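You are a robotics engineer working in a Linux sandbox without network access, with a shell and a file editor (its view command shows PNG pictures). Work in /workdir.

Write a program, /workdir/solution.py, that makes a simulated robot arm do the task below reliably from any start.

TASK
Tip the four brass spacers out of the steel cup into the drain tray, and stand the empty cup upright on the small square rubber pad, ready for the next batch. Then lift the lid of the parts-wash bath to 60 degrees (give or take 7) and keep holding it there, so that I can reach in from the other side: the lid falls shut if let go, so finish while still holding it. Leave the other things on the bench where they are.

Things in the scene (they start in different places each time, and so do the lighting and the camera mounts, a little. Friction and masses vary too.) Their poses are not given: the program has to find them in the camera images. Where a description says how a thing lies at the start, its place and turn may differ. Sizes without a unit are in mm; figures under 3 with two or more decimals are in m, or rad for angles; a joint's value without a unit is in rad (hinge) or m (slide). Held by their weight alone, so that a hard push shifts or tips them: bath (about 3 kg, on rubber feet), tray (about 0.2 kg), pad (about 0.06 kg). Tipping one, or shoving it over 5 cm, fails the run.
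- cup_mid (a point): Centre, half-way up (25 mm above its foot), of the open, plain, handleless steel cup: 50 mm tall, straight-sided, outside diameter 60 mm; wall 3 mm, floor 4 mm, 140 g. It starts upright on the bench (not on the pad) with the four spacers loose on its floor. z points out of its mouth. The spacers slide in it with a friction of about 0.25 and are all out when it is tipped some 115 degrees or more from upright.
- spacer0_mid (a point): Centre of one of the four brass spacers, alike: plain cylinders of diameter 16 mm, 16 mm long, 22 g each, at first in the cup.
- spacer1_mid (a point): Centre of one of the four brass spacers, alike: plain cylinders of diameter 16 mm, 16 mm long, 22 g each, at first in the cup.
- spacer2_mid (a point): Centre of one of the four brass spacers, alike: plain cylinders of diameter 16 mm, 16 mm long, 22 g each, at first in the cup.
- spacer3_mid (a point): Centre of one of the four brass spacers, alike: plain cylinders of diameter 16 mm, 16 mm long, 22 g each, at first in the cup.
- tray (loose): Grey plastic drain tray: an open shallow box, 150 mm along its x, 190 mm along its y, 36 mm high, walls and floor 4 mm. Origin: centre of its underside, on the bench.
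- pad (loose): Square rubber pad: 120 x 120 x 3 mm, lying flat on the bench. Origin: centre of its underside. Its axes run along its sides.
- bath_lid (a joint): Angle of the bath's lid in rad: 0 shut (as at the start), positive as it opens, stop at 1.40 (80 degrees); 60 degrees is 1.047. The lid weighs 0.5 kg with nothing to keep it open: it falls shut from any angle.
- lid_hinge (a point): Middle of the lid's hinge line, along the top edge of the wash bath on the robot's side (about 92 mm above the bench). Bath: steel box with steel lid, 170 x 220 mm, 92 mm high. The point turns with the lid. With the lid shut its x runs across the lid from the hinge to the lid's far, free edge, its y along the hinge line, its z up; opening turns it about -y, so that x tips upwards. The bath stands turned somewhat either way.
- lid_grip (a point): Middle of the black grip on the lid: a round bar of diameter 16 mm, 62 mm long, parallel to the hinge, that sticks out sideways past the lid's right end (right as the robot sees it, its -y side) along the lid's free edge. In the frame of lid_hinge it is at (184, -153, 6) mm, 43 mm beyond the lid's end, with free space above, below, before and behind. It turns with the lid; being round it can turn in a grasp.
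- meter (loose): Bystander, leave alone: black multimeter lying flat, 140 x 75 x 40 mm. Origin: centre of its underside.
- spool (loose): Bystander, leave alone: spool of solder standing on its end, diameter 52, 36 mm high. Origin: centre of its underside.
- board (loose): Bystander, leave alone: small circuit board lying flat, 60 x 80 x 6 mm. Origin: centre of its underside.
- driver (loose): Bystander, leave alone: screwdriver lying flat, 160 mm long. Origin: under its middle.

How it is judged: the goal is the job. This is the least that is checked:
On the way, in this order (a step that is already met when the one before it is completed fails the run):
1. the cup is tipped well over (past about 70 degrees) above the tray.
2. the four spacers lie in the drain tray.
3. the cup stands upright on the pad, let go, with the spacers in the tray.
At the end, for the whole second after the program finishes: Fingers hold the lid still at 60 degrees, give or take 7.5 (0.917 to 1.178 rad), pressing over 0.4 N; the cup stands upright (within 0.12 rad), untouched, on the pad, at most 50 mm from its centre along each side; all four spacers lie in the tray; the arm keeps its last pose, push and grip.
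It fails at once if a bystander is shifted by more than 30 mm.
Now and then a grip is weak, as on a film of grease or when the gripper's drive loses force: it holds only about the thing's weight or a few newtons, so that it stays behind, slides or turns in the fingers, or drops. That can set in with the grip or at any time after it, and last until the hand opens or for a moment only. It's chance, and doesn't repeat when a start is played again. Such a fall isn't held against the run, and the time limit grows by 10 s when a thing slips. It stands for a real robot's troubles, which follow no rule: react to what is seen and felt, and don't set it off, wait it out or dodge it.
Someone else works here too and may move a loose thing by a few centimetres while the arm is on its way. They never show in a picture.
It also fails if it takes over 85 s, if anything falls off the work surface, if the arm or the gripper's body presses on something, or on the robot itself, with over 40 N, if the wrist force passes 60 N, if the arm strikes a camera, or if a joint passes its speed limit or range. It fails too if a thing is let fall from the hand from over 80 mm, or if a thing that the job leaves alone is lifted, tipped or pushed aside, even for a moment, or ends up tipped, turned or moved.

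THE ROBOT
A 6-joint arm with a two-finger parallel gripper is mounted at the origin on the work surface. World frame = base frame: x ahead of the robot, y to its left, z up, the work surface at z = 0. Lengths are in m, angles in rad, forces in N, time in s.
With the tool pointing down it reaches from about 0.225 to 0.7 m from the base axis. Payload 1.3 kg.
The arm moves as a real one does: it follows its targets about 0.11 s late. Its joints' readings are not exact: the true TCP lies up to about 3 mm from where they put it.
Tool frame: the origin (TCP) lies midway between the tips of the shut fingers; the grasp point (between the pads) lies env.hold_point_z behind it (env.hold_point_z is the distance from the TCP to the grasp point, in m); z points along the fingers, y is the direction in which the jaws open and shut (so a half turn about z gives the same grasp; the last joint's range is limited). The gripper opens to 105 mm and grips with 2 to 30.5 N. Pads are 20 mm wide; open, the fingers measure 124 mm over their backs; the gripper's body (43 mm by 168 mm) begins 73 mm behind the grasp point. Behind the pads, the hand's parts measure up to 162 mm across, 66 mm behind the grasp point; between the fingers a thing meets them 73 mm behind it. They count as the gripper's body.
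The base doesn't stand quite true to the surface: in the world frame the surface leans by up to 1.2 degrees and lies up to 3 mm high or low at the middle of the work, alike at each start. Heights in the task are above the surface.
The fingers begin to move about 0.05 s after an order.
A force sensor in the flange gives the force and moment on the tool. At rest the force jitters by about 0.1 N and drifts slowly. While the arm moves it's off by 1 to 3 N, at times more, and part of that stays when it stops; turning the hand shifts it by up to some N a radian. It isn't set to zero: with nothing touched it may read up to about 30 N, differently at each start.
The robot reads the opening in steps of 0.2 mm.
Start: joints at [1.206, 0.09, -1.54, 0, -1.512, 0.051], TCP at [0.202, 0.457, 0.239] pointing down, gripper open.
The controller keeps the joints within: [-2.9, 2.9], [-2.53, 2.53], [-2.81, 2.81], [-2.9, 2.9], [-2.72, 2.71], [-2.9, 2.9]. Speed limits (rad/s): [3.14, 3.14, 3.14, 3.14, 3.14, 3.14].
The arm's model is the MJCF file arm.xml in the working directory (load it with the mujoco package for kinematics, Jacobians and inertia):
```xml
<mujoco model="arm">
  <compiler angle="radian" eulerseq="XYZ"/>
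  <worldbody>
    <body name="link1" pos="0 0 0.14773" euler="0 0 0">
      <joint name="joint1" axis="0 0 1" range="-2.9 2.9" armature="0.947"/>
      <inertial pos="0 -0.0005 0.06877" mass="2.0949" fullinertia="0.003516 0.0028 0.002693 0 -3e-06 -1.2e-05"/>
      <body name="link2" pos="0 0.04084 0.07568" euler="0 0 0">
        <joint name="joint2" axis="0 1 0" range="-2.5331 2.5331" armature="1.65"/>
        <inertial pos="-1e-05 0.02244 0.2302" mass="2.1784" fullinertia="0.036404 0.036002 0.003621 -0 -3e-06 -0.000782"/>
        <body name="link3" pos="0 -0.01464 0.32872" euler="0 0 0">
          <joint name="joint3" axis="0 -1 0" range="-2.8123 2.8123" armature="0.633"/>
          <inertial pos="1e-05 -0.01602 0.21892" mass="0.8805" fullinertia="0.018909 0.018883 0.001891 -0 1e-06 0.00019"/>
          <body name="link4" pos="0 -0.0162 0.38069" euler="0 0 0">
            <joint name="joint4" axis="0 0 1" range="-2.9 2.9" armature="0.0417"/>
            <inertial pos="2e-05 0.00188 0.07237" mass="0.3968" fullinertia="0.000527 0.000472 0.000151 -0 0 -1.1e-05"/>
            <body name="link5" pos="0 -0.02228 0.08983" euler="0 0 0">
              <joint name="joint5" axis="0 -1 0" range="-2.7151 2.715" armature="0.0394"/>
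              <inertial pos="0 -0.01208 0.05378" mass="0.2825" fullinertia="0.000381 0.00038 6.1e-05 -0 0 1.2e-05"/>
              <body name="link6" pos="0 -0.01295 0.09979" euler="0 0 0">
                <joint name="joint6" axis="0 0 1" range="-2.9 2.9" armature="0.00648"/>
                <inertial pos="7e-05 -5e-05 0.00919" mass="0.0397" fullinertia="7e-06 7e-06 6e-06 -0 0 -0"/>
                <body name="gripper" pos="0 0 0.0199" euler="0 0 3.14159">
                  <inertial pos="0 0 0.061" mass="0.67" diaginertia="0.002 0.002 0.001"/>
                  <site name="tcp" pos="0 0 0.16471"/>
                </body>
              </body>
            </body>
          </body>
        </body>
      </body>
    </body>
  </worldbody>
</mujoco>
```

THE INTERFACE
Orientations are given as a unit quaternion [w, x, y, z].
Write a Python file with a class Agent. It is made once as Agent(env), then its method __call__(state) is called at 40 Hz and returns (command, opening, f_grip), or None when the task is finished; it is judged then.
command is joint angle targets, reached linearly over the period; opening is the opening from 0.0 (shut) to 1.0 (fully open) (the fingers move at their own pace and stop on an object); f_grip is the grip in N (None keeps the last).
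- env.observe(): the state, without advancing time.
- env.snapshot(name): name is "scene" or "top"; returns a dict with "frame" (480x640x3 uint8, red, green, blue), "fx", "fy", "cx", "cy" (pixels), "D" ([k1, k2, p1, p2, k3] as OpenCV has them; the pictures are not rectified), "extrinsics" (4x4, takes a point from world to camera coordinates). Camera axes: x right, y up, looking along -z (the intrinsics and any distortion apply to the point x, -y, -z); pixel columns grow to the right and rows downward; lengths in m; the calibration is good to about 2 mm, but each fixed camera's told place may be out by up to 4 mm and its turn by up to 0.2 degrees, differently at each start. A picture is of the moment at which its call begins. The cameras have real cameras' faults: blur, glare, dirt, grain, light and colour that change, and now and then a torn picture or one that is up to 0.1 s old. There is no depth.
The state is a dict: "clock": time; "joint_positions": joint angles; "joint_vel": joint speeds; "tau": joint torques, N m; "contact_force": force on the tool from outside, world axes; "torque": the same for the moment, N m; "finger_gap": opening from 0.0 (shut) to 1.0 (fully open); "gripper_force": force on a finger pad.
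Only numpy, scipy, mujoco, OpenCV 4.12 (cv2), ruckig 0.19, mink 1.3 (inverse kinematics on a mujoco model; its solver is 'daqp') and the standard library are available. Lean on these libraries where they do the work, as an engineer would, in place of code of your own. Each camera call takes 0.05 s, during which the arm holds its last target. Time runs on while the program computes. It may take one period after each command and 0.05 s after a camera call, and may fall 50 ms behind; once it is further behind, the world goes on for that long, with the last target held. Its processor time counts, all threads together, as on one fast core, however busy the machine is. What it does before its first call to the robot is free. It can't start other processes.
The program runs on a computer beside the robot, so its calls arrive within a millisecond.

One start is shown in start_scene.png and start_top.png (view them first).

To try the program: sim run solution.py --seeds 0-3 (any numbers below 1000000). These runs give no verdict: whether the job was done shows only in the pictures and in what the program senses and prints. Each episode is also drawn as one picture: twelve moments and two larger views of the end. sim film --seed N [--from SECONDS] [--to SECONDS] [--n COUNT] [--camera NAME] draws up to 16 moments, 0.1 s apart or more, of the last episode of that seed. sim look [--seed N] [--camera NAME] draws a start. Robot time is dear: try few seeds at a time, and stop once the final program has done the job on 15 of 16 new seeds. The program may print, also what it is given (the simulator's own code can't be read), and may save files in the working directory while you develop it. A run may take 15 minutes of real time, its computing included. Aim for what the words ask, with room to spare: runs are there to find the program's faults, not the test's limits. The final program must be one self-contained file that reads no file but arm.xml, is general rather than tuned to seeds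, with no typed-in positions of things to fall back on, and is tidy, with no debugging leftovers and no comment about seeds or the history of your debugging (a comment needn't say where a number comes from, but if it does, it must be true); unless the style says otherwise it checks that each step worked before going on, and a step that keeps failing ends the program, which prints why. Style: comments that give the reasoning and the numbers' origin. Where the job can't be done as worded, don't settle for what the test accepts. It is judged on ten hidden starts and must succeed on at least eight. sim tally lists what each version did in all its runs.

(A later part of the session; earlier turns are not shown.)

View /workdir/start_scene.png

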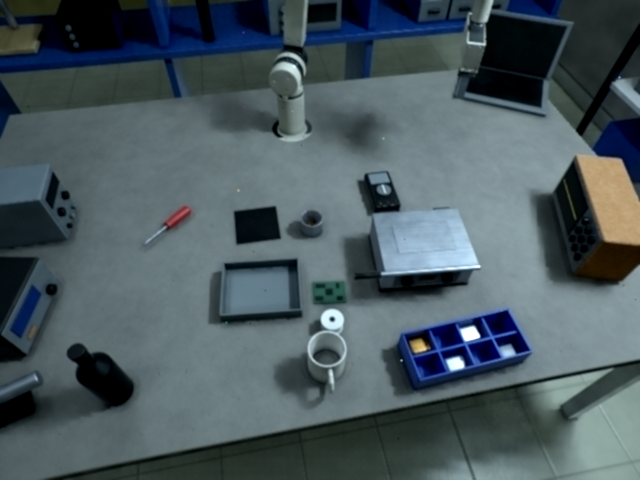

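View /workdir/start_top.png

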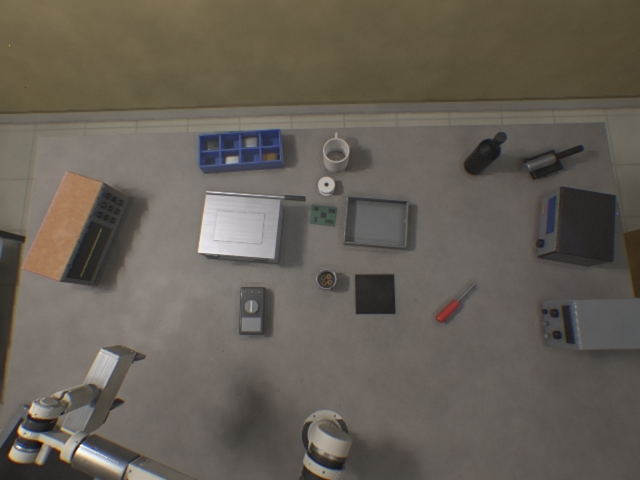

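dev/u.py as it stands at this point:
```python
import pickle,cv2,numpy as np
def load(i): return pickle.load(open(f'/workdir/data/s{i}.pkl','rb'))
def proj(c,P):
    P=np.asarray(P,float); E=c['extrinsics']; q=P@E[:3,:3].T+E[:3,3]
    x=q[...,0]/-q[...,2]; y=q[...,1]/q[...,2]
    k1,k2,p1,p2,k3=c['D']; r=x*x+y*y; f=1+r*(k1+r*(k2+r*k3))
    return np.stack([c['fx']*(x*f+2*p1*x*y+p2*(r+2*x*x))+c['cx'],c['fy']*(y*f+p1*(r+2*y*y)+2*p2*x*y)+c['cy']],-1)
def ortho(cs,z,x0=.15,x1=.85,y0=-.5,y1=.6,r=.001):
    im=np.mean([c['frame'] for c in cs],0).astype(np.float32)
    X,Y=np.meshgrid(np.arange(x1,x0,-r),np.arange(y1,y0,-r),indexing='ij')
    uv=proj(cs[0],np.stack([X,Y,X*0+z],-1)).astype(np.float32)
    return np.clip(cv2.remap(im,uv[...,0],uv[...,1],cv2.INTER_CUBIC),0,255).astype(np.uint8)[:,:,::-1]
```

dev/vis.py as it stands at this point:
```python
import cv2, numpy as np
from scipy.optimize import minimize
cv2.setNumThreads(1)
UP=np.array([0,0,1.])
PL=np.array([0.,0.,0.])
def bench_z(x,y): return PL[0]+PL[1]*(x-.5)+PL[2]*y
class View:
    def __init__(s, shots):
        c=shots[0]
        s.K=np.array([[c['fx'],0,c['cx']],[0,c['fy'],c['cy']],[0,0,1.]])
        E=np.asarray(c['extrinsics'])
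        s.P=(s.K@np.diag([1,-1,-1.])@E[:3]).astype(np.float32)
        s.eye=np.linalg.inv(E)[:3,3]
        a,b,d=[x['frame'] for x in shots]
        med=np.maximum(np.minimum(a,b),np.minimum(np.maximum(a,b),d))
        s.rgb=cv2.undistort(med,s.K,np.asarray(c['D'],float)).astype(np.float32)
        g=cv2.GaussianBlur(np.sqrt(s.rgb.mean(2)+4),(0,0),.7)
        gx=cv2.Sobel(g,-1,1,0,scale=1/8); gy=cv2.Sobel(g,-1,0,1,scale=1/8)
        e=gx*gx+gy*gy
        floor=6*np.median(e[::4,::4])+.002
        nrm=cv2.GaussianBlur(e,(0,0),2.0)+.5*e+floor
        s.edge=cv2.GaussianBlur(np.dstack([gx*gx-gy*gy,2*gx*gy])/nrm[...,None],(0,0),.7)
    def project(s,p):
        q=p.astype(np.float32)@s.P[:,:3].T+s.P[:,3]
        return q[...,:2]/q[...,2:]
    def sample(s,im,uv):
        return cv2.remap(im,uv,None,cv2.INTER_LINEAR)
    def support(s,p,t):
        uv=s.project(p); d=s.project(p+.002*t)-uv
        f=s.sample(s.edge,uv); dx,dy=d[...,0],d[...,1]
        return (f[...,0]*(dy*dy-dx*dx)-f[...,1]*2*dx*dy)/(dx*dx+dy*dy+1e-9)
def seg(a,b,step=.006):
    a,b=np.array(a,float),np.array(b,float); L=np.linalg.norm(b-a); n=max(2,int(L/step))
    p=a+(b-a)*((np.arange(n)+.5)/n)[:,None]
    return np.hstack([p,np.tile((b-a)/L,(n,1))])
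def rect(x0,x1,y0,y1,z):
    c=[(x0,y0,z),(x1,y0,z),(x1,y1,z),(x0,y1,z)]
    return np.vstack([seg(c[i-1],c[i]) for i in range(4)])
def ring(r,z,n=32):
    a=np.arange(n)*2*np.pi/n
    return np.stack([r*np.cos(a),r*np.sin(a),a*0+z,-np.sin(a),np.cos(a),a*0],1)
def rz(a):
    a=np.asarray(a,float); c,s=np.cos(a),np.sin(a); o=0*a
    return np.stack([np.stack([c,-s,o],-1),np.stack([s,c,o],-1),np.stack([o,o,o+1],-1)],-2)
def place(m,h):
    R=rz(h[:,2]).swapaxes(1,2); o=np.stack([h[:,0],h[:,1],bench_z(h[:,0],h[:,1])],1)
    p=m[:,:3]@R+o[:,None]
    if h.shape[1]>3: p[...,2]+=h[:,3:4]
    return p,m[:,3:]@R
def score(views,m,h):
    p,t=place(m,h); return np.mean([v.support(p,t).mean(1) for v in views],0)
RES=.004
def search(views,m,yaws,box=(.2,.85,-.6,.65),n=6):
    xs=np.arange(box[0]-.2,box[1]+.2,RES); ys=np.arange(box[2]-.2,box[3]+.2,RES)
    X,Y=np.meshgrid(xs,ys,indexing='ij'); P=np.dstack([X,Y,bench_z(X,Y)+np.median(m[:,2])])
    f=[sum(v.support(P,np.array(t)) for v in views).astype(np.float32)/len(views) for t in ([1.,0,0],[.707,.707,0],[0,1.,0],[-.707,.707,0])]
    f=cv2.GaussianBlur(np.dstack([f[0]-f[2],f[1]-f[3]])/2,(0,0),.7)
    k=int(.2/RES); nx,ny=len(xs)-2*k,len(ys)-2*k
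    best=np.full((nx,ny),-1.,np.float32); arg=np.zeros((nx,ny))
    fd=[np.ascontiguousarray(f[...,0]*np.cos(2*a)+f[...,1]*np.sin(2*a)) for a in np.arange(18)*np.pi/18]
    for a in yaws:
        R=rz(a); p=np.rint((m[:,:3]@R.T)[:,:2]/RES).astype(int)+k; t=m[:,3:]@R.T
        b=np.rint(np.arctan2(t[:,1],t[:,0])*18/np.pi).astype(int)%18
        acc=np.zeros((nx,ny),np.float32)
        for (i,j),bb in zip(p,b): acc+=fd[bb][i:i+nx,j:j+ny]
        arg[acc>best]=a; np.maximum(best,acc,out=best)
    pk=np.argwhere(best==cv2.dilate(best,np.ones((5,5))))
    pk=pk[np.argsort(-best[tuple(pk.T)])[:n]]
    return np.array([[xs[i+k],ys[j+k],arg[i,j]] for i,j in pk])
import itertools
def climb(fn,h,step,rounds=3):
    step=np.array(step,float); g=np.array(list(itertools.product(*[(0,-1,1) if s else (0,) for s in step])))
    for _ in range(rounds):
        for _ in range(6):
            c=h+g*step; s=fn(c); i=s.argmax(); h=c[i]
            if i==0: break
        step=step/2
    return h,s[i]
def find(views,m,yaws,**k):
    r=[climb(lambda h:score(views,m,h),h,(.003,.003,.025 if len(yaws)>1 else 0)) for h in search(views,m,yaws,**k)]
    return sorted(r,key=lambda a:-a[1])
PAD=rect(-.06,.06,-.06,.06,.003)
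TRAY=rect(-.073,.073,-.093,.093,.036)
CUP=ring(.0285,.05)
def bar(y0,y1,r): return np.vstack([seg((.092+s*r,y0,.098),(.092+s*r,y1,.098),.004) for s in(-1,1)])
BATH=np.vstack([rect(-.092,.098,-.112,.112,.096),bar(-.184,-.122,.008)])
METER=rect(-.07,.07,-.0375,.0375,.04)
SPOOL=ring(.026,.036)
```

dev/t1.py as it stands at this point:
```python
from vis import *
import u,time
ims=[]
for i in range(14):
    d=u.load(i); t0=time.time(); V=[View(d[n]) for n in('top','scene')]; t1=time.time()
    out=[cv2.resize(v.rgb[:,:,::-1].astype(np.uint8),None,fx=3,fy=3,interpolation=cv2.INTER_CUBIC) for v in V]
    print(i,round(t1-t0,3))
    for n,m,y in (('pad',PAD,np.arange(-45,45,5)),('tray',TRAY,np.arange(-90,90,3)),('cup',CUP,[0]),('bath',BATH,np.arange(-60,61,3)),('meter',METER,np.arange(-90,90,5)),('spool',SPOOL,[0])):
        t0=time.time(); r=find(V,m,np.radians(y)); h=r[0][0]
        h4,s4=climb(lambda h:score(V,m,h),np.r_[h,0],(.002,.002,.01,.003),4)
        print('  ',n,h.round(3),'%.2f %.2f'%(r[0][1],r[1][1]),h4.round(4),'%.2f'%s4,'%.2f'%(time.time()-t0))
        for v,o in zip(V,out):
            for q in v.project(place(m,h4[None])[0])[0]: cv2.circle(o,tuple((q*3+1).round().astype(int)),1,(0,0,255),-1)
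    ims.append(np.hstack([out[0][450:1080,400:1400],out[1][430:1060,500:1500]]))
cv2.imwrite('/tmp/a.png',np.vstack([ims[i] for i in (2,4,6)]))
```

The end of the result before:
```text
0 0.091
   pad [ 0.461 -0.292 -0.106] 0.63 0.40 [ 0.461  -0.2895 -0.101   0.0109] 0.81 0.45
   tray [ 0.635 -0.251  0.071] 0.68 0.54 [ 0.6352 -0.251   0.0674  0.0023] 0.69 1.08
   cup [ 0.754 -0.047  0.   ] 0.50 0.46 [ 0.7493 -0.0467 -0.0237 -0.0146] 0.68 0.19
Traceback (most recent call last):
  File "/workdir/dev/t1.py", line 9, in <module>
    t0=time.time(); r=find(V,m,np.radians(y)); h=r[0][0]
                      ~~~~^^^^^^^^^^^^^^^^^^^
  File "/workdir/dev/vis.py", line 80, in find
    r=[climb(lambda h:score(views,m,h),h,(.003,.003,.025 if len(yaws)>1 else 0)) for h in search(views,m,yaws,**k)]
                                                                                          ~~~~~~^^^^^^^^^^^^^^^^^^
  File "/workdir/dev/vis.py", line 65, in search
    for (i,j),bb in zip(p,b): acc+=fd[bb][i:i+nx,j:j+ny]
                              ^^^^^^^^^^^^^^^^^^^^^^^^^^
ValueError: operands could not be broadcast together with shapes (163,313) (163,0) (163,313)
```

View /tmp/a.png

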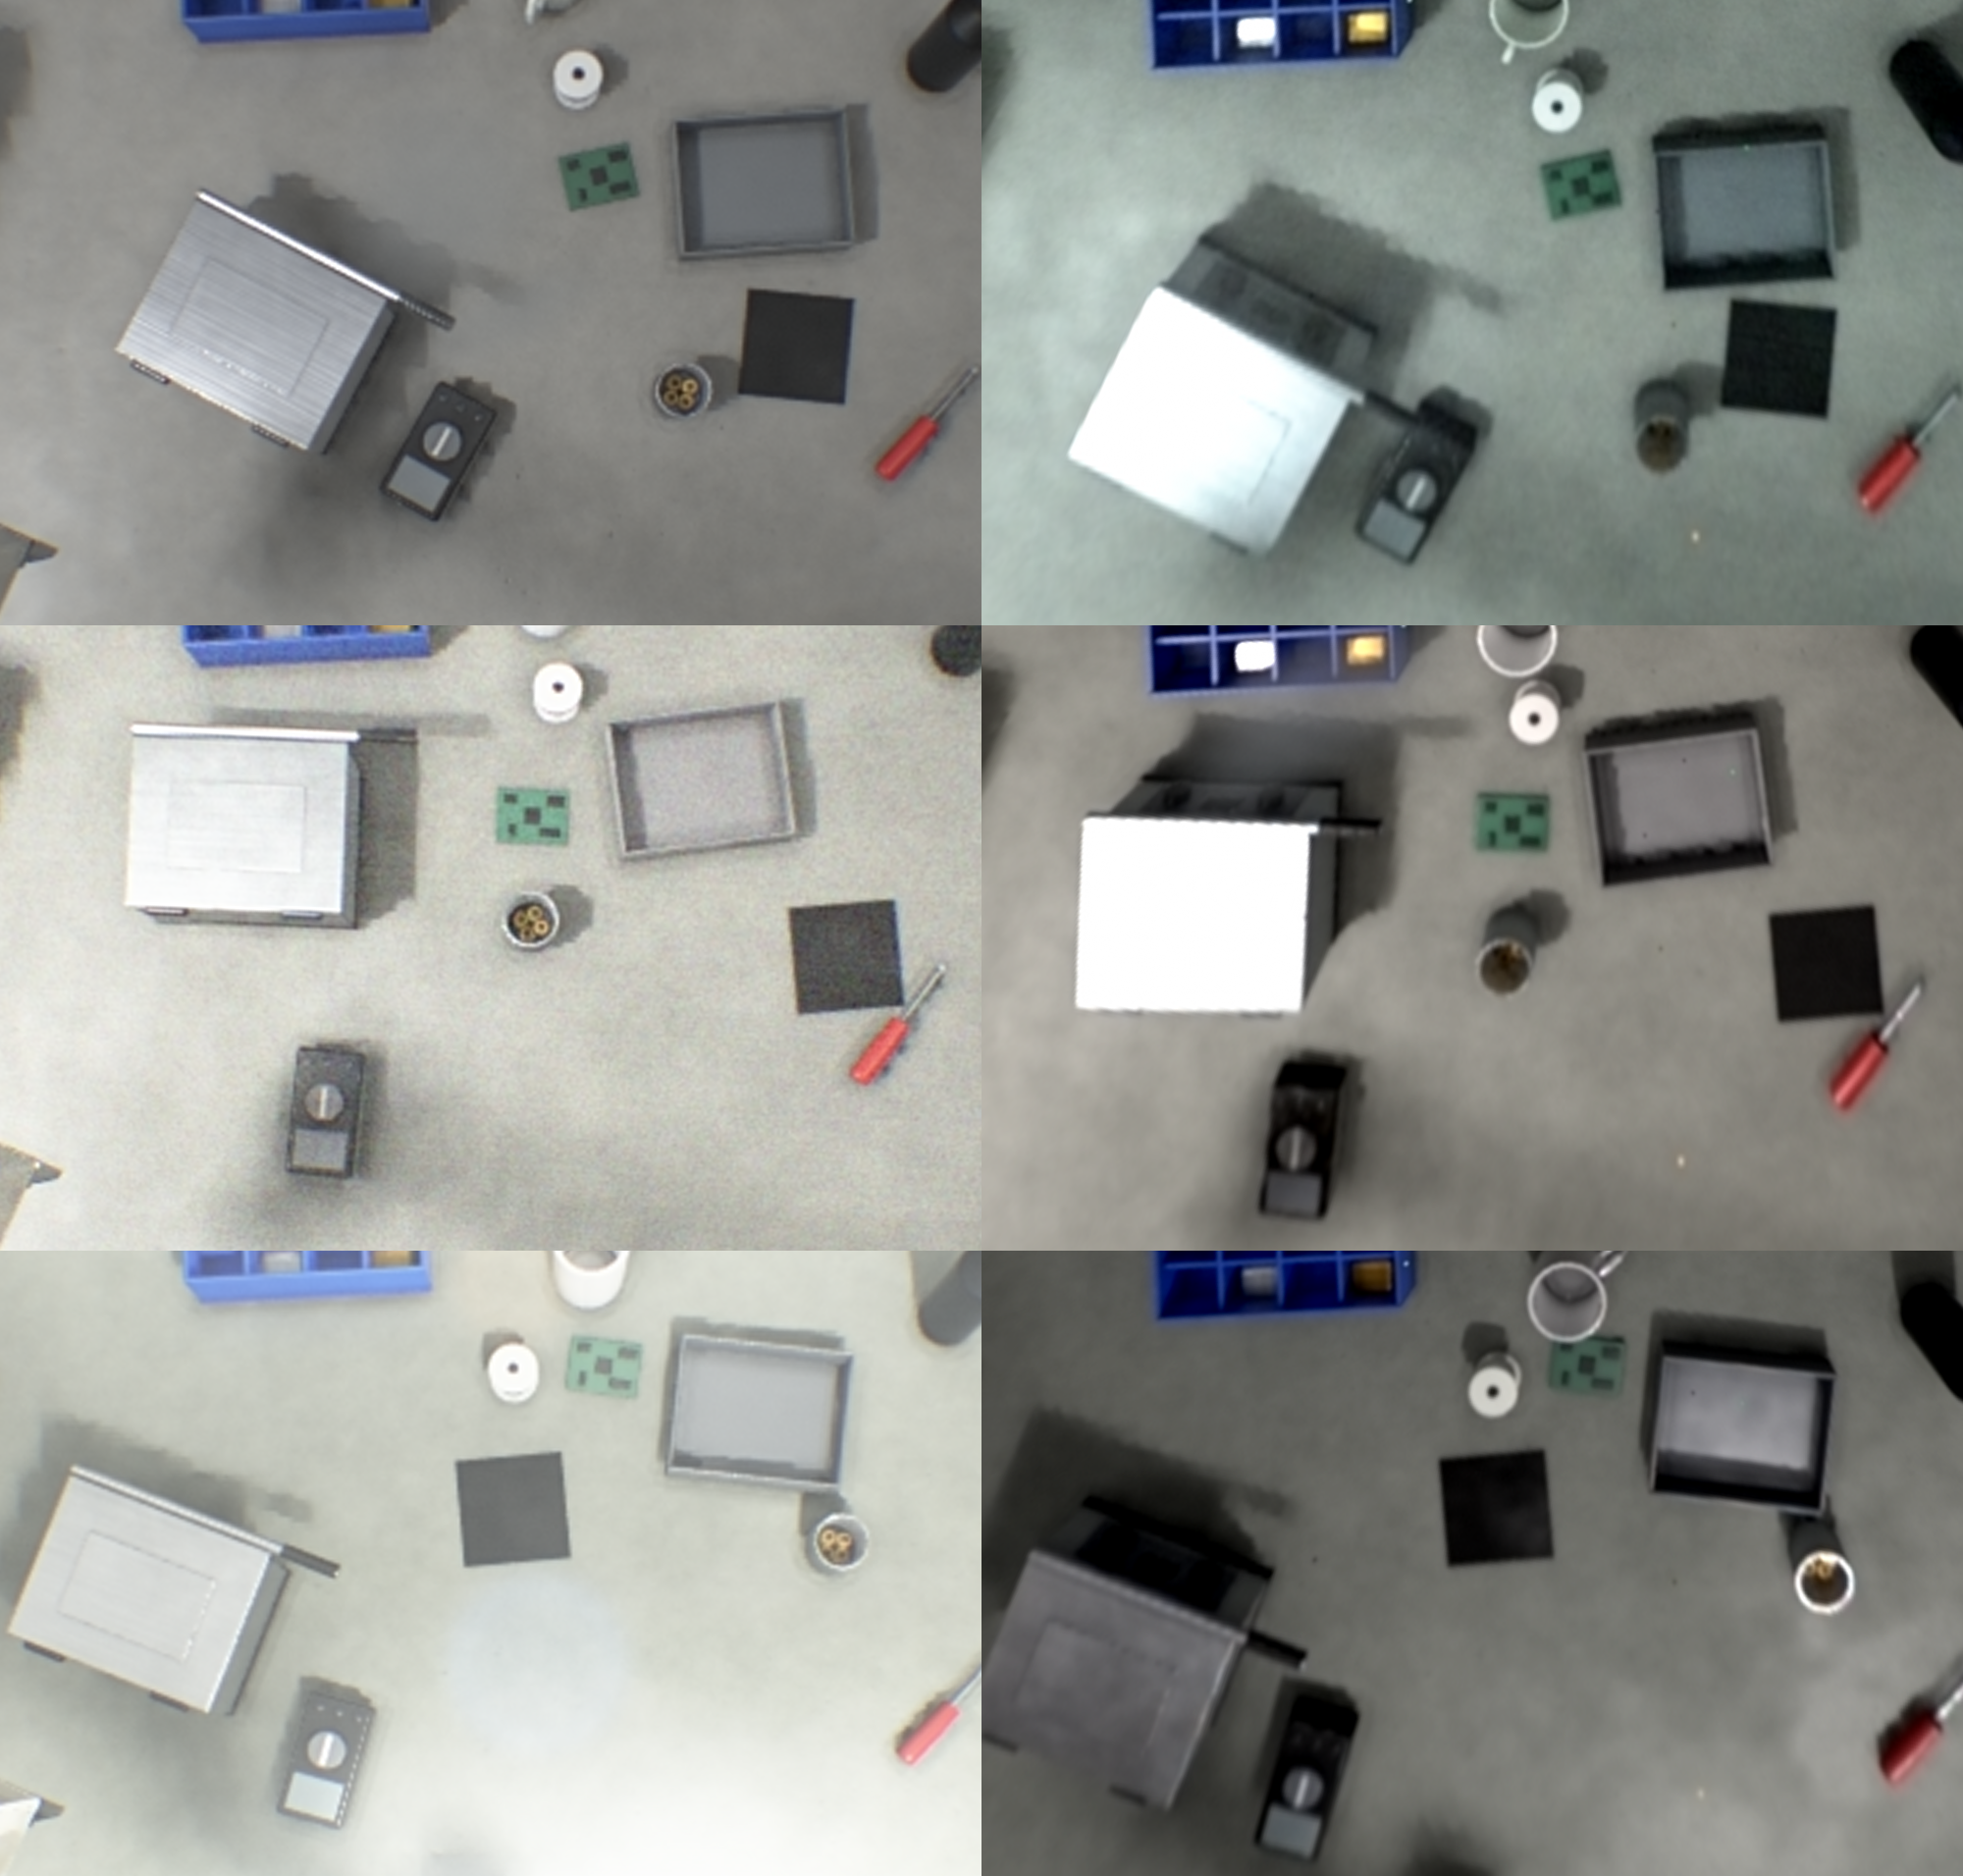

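```bash
cd /workdir/dev; python - <<'E'
s=open('vis.py').read()
s=s.replace("    xs=np.arange(box[0]-.2,box[1]+.2,RES); ys=np.arange(box[2]-.2,box[3]+.2,RES)","    k=int(np.hypot(m[:,0],m[:,1]).max()/RES)+2; g=k*RES; m=m[::2]\n    xs=np.arange(box[0]-g,box[1]+g,RES); ys=np.arange(box[2]-g,box[3]+g,RES)").replace("k=int(.2/RES); nx","nx")
s=s.replace("(0,0),.7)\n    nx","(0,0),1.0)\n    nx")
open('vis.py','w').write(s)
E
cat > t1.py <<'E'
from vis import *
import u,time,pickle
ims=[];D=[]
for i in range(14):
    d=u.load(i); t0=time.time(); V=[View(d[n]) for n in('top','scene')]; t1=time.time()
    out=[cv2.resize(v.rgb[:,:,::-1].astype(np.uint8),None,fx=3,fy=3,interpolation=cv2.INTER_CUBIC) for v in V]
    print(i,round(t1-t0,3))
    for n,m,y in (('pad',PAD,np.arange(-45,45,6)),('tray',TRAY,np.arange(-90,90,5)),('cup',CUP,[0]),('bath',BATH,np.arange(-60,61,4)),('meter',METER,np.arange(-90,90,6)),('spool',SPOOL,[0])):
        t0=time.time(); r=[]
        for h in search(V,m,np.radians(y)):
            f=[climb(lambda h:score([v],m,h),h,(.003,.003,.025 if len(y)>1 else 0)) for v in V]
            r.append((f[0][1]+f[1][1],f))
        r.sort(key=lambda a:-a[0]); f=r[0][1]
        print('  ',n,f[0][0].round(3),((f[1][0]-f[0][0])*1000).round(),'%.2f %.2f | %.2f %.2f'%(f[0][1],f[1][1],r[0][0],r[1][0]),'t%.2f'%(time.time()-t0))
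        D.append((i,n,f[0][0],f[1][0]))
        for v,o,ff in zip(V,out,f):
            for q in v.project(place(m,ff[0][None])[0])[0]: cv2.circle(o,tuple((q*3+1).round().astype(int)),1,(0,0,255),-1)
    ims.append(np.hstack([out[0][450:1080,400:1400],out[1][430:1060,500:1500]]))
cv2.imwrite('/tmp/a.png',np.vstack([ims[i] for i in (2,4,6)]))
pickle.dump(D,open('/tmp/D.pkl','wb'))
E
python t1.py
```

View /tmp/a.png

```text
0 0.084
   pad [ 0.462 -0.291 -0.101] [-11.  -2.   0.] 0.86 0.83 | 1.69 0.94 t0.26
   tray [ 0.636 -0.251  0.075] [-1. -0. -6.] 0.62 0.74 | 1.37 1.22 t0.40
   cup [ 0.745 -0.046  0.   ] [11. -3.  0.] 0.67 0.63 | 1.31 1.18 t0.09
   bath [ 0.478  0.291 -0.476] [-14.   5.  13.] 0.67 0.67 | 1.34 0.82 t0.52
   meter [ 0.345  0.106 -0.517] [-8.  3. 31.] 0.53 0.46 | 0.99 0.90 t0.24
   spool [ 0.755 -0.046  0.   ] [-6. -1.  0.] 0.80 0.85 | 1.65 0.95 t0.08
1 0.166
   pad [ 0.514  0.077 -0.015] [ 8. -9.  0.] 0.86 0.85 | 1.71 0.92 t0.22
   tray [ 0.575 -0.268 -0.025] [-8.  6.  0.] 0.72 0.79 | 1.52 1.30 t0.30
   cup [ 0.387 -0.378  0.   ] [ 1. -6.  0.] 0.56 0.55 | 1.11 0.88 t0.07
   bath [0.434 0.366 0.667] [ 0. -8.  0.] 0.63 0.70 | 1.33 0.70 t0.42
   meter [ 0.287  0.234 -0.173] [10. -5.  6.] 0.51 0.47 | 0.98 0.85 t0.21
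   spool [ 0.742 -0.015  0.   ] [10. -9.  0.] 0.78 0.86 | 1.64 1.49 t0.06
2 0.086
   pad [ 0.44  -0.336  0.034] [-4.  6.  6.] 0.87 0.81 | 1.68 0.85 t0.18
   tray [ 0.642 -0.158 -0.131] [ 2.  5. -6.] 0.71 0.80 | 1.50 1.33 t0.34
   cup [ 0.77  -0.039  0.   ] [13.  1.  0.] 0.63 0.61 | 1.24 1.02 t0.07
   bath [ 0.49   0.259 -0.431] [-9.  3. 19.] 0.71 0.61 | 1.32 0.97 t0.39
   meter [0.24  0.258 0.142] [ -7.   1. -44.] 0.57 0.37 | 0.94 0.87 t0.22
   spool [ 0.778 -0.041  0.   ] [-2.  3.  0.] 0.78 0.85 | 1.64 1.28 t0.08
3 0.078
   pad [ 0.435 -0.275  0.138] [1. 3. 0.] 0.87 0.82 | 1.69 0.98 t0.24
   tray [ 0.627 -0.322 -0.094] [ 7.  2. -6.] 0.81 0.77 | 1.58 1.43 t0.47
   cup [ 0.527 -0.143  0.   ] [8. 5. 0.] 0.56 0.54 | 1.11 0.86 t0.09
   bath [ 0.635  0.327 -0.349] [-2.  0. 19.] 0.80 0.62 | 1.42 0.79 t0.60
   meter [ 0.575  0.183 -0.37 ] [-12.   8.   6.] 0.54 0.53 | 1.07 0.99 t0.31
   spool [ 0.791 -0.087  0.   ] [4. 2. 0.] 0.85 0.86 | 1.71 1.37 t0.10
4 0.062
   pad [ 0.425  0.071 -0.04 ] [-8. -3.  0.] 0.85 0.85 | 1.71 0.97 t0.23
   tray [ 0.687 -0.182 -0.1  ] [-1. -4.  6.] 0.62 0.79 | 1.40 1.32 t0.43
   cup [ 0.714 -0.024  0.   ] [17. -5.  0.] 0.74 0.67 | 1.41 1.16 t0.09
   bath [ 0.521  0.282 -0.05 ] [-9. -1. 19.] 0.71 0.63 | 1.33 0.84 t0.61
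   meter [0.299 0.25  0.302] [ -8.  -1. -69.] 0.67 0.58 | 1.25 0.84 t0.29
   spool [ 0.723 -0.025  0.   ] [-1. -2.  0.] 0.79 0.86 | 1.65 1.32 t0.10
5 0.062
   pad [ 0.314 -0.309  0.102] [-3. -6.  6.] 0.87 0.83 | 1.70 1.02 t0.21
   tray [ 0.555 -0.323 -0.131] [-4. -4. -6.] 0.60 0.76 | 1.35 1.25 t0.47
   cup [ 0.511 -0.006  0.   ] [11. -4.  0.] 0.60 0.59 | 1.19 0.92 t0.10
   bath [0.52  0.411 0.279] [-4. -2.  6.] 0.70 0.70 | 1.40 0.74 t0.59
   meter [0.291 0.243 0.136] [ 0.  9. 56.] 0.43 0.45 | 0.88 0.82 t0.29
   spool [ 0.704 -0.09   0.   ] [ 3. -3.  0.] 0.73 0.83 | 1.57 1.32 t0.11
6 0.062
   pad [ 0.435 -0.139  0.09 ] [3. 1. 0.] 0.86 0.85 | 1.71 0.98 t0.22
   tray [ 0.645 -0.263 -0.05 ] [7. 1. 6.] 0.62 0.70 | 1.33 1.23 t0.44
   cup [ 0.839 -0.115  0.   ] [2. 2. 0.] 0.45 0.52 | 0.97 0.94 t0.10
   bath [ 0.606  0.298 -0.368] [ 2.  1. 13.] 0.72 0.63 | 1.35 0.66 t0.56
   meter [ 0.324  0.271 -0.234] [  4.   0. -19.] 0.70 0.64 | 1.34 1.02 t0.29
   spool [ 0.781 -0.027  0.   ] [8. 1. 0.] 0.78 0.87 | 1.65 1.15 t0.09
7 0.06
   pad [ 0.569 -0.014  0.015] [-4.  4. -6.] 0.87 0.84 | 1.71 0.96 t0.23
   tray [ 0.604 -0.325  0.094] [-4.  4.  6.] 0.71 0.62 | 1.33 1.26 t0.45
   cup [ 0.696 -0.023  0.   ] [12.  1.  0.] 0.69 0.62 | 1.31 1.05 t0.11
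   bath [ 0.596  0.39  -0.152] [-4.  5.  6.] 0.58 0.63 | 1.20 0.85 t0.59
   meter [ 0.366  0.234 -0.345] [-4.  5. 19.] 0.47 0.63 | 1.10 0.88 t0.30
   spool [ 0.701 -0.024  0.   ] [-1.  3.  0.] 0.87 0.84 | 1.71 1.34 t0.10
8 0.059
   pad [ 0.379 -0.285 -0.021] [  5.   2. -12.] 0.87 0.84 | 1.71 0.98 t0.23
   tray [ 0.684 -0.257 -0.044] [-4.  4.  6.] 0.70 0.82 | 1.52 1.37 t0.45
   cup [ 0.453 -0.15   0.   ] [ 8. -5.  0.] 0.58 0.55 | 1.13 0.84 t0.10
   bath [ 0.495  0.243 -0.248] [3. 1. 0.] 0.77 0.59 | 1.36 0.75 t0.54
   meter [ 0.271  0.245 -0.203] [ -7.   8. -25.] 0.51 0.48 | 0.99 0.86 t0.29
   spool [ 0.75  -0.063  0.   ] [7. 2. 0.] 0.80 0.74 | 1.54 1.45 t0.10
9 0.059
   pad [ 0.479 -0.347  0.09 ] [-5.  2. -6.] 0.86 0.83 | 1.69 0.93 t0.24
   tray [ 0.668 -0.183  0.125] [3. 2. 0.] 0.73 0.80 | 1.53 1.30 t0.46
   cup [ 0.758 -0.023  0.   ] [14. -1.  0.] 0.64 0.62 | 1.27 1.12 t0.09
   bath [ 0.608  0.308 -0.031] [-11.   4.  -0.] 0.70 0.72 | 1.42 0.82 t0.61
   meter [ 0.306  0.229 -0.111] [-5. -1.  0.] 0.54 0.64 | 1.18 0.89 t0.29
   spool [ 0.769 -0.024  0.   ] [-4.  2.  0.] 0.67 0.87 | 1.54 1.38 t0.10
10 0.06
   pad [ 0.574 -0.113  0.126] [5. 4. 0.] 0.86 0.85 | 1.71 0.99 t0.24
   tray [ 0.6   -0.308  0.106] [ 5.  3. -6.] 0.63 0.80 | 1.43 1.33 t0.43
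   cup [ 0.717 -0.086  0.   ] [23.  1.  0.] 0.76 0.65 | 1.41 1.13 t0.10
   bath [ 0.514  0.225 -0.464] [ -2.   9. -13.] 0.62 0.75 | 1.37 0.58 t0.58
   meter [ 0.618 -0.3   -1.485] [-6. -2. 12.] 0.41 0.45 | 0.86 0.82 t0.30
   spool [ 0.726 -0.088  0.   ] [6. 3. 0.] 0.76 0.86 | 1.62 1.30 t0.09
11 0.057
   pad [0.56  0.026 0.09 ] [ 4. -2.  0.] 0.87 0.84 | 1.71 0.94 t0.24
   tray [ 0.664 -0.245 -0.112] [ 6. -1.  6.] 0.70 0.81 | 1.51 1.35 t0.42
   cup [0.699 0.023 0.   ] [22. -4.  0.] 0.75 0.65 | 1.40 1.31 t0.10
   bath [ 0.46   0.407 -0.374] [-0. -3.  0.] 0.80 0.61 | 1.41 0.71 t0.58
   meter [ 0.291  0.222 -0.222] [ -2.   3. -63.] 0.49 0.61 | 1.09 0.86 t0.27
   spool [0.708 0.024 0.   ] [ 5. -2.  0.] 0.61 0.87 | 1.48 1.26 t0.10
12 0.06
   pad [ 0.515 -0.014 -0.009] [  7.  -4. -13.] 0.86 0.84 | 1.71 0.93 t0.23
   tray [ 0.559 -0.374 -0.119] [ 9. -3.  6.] 0.79 0.76 | 1.55 1.37 t0.45
   cup [ 0.729 -0.034  0.   ] [22. -4.  0.] 0.64 0.60 | 1.24 1.18 t0.09
   bath [ 0.591  0.28  -0.197] [ 4. -2.  6.] 0.69 0.66 | 1.35 0.67 t0.60
   meter [ 0.289  0.289 -0.017] [ 12.  -4. -69.] 0.60 0.57 | 1.17 1.02 t0.29
   spool [ 0.737 -0.034  0.   ] [ 8. -3.  0.] 0.80 0.84 | 1.65 1.42 t0.10
13 0.06
   pad [ 0.478  0.058 -0.015] [ -5.  -4. -19.] 0.83 0.77 | 1.60 0.83 t0.24
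   tray [ 0.546 -0.368 -0.143] [-2. -2. -6.] 0.63 0.72 | 1.35 1.30 t0.42
   cup [ 0.721 -0.071  0.   ] [12. -6.  0.] 0.67 0.58 | 1.25 1.14 t0.10
   bath [ 0.488  0.279 -0.101] [ -9.  -4. -19.] 0.75 0.47 | 1.23 0.68 t0.61
   meter [ 0.836  0.188 -1.515] [  9.  -8. -25.] 0.47 0.44 | 0.90 0.89 t0.30
   spool [ 0.729 -0.073  0.   ] [-5. -4.  0.] 0.79 0.79 | 1.58 1.35 t0.09
```

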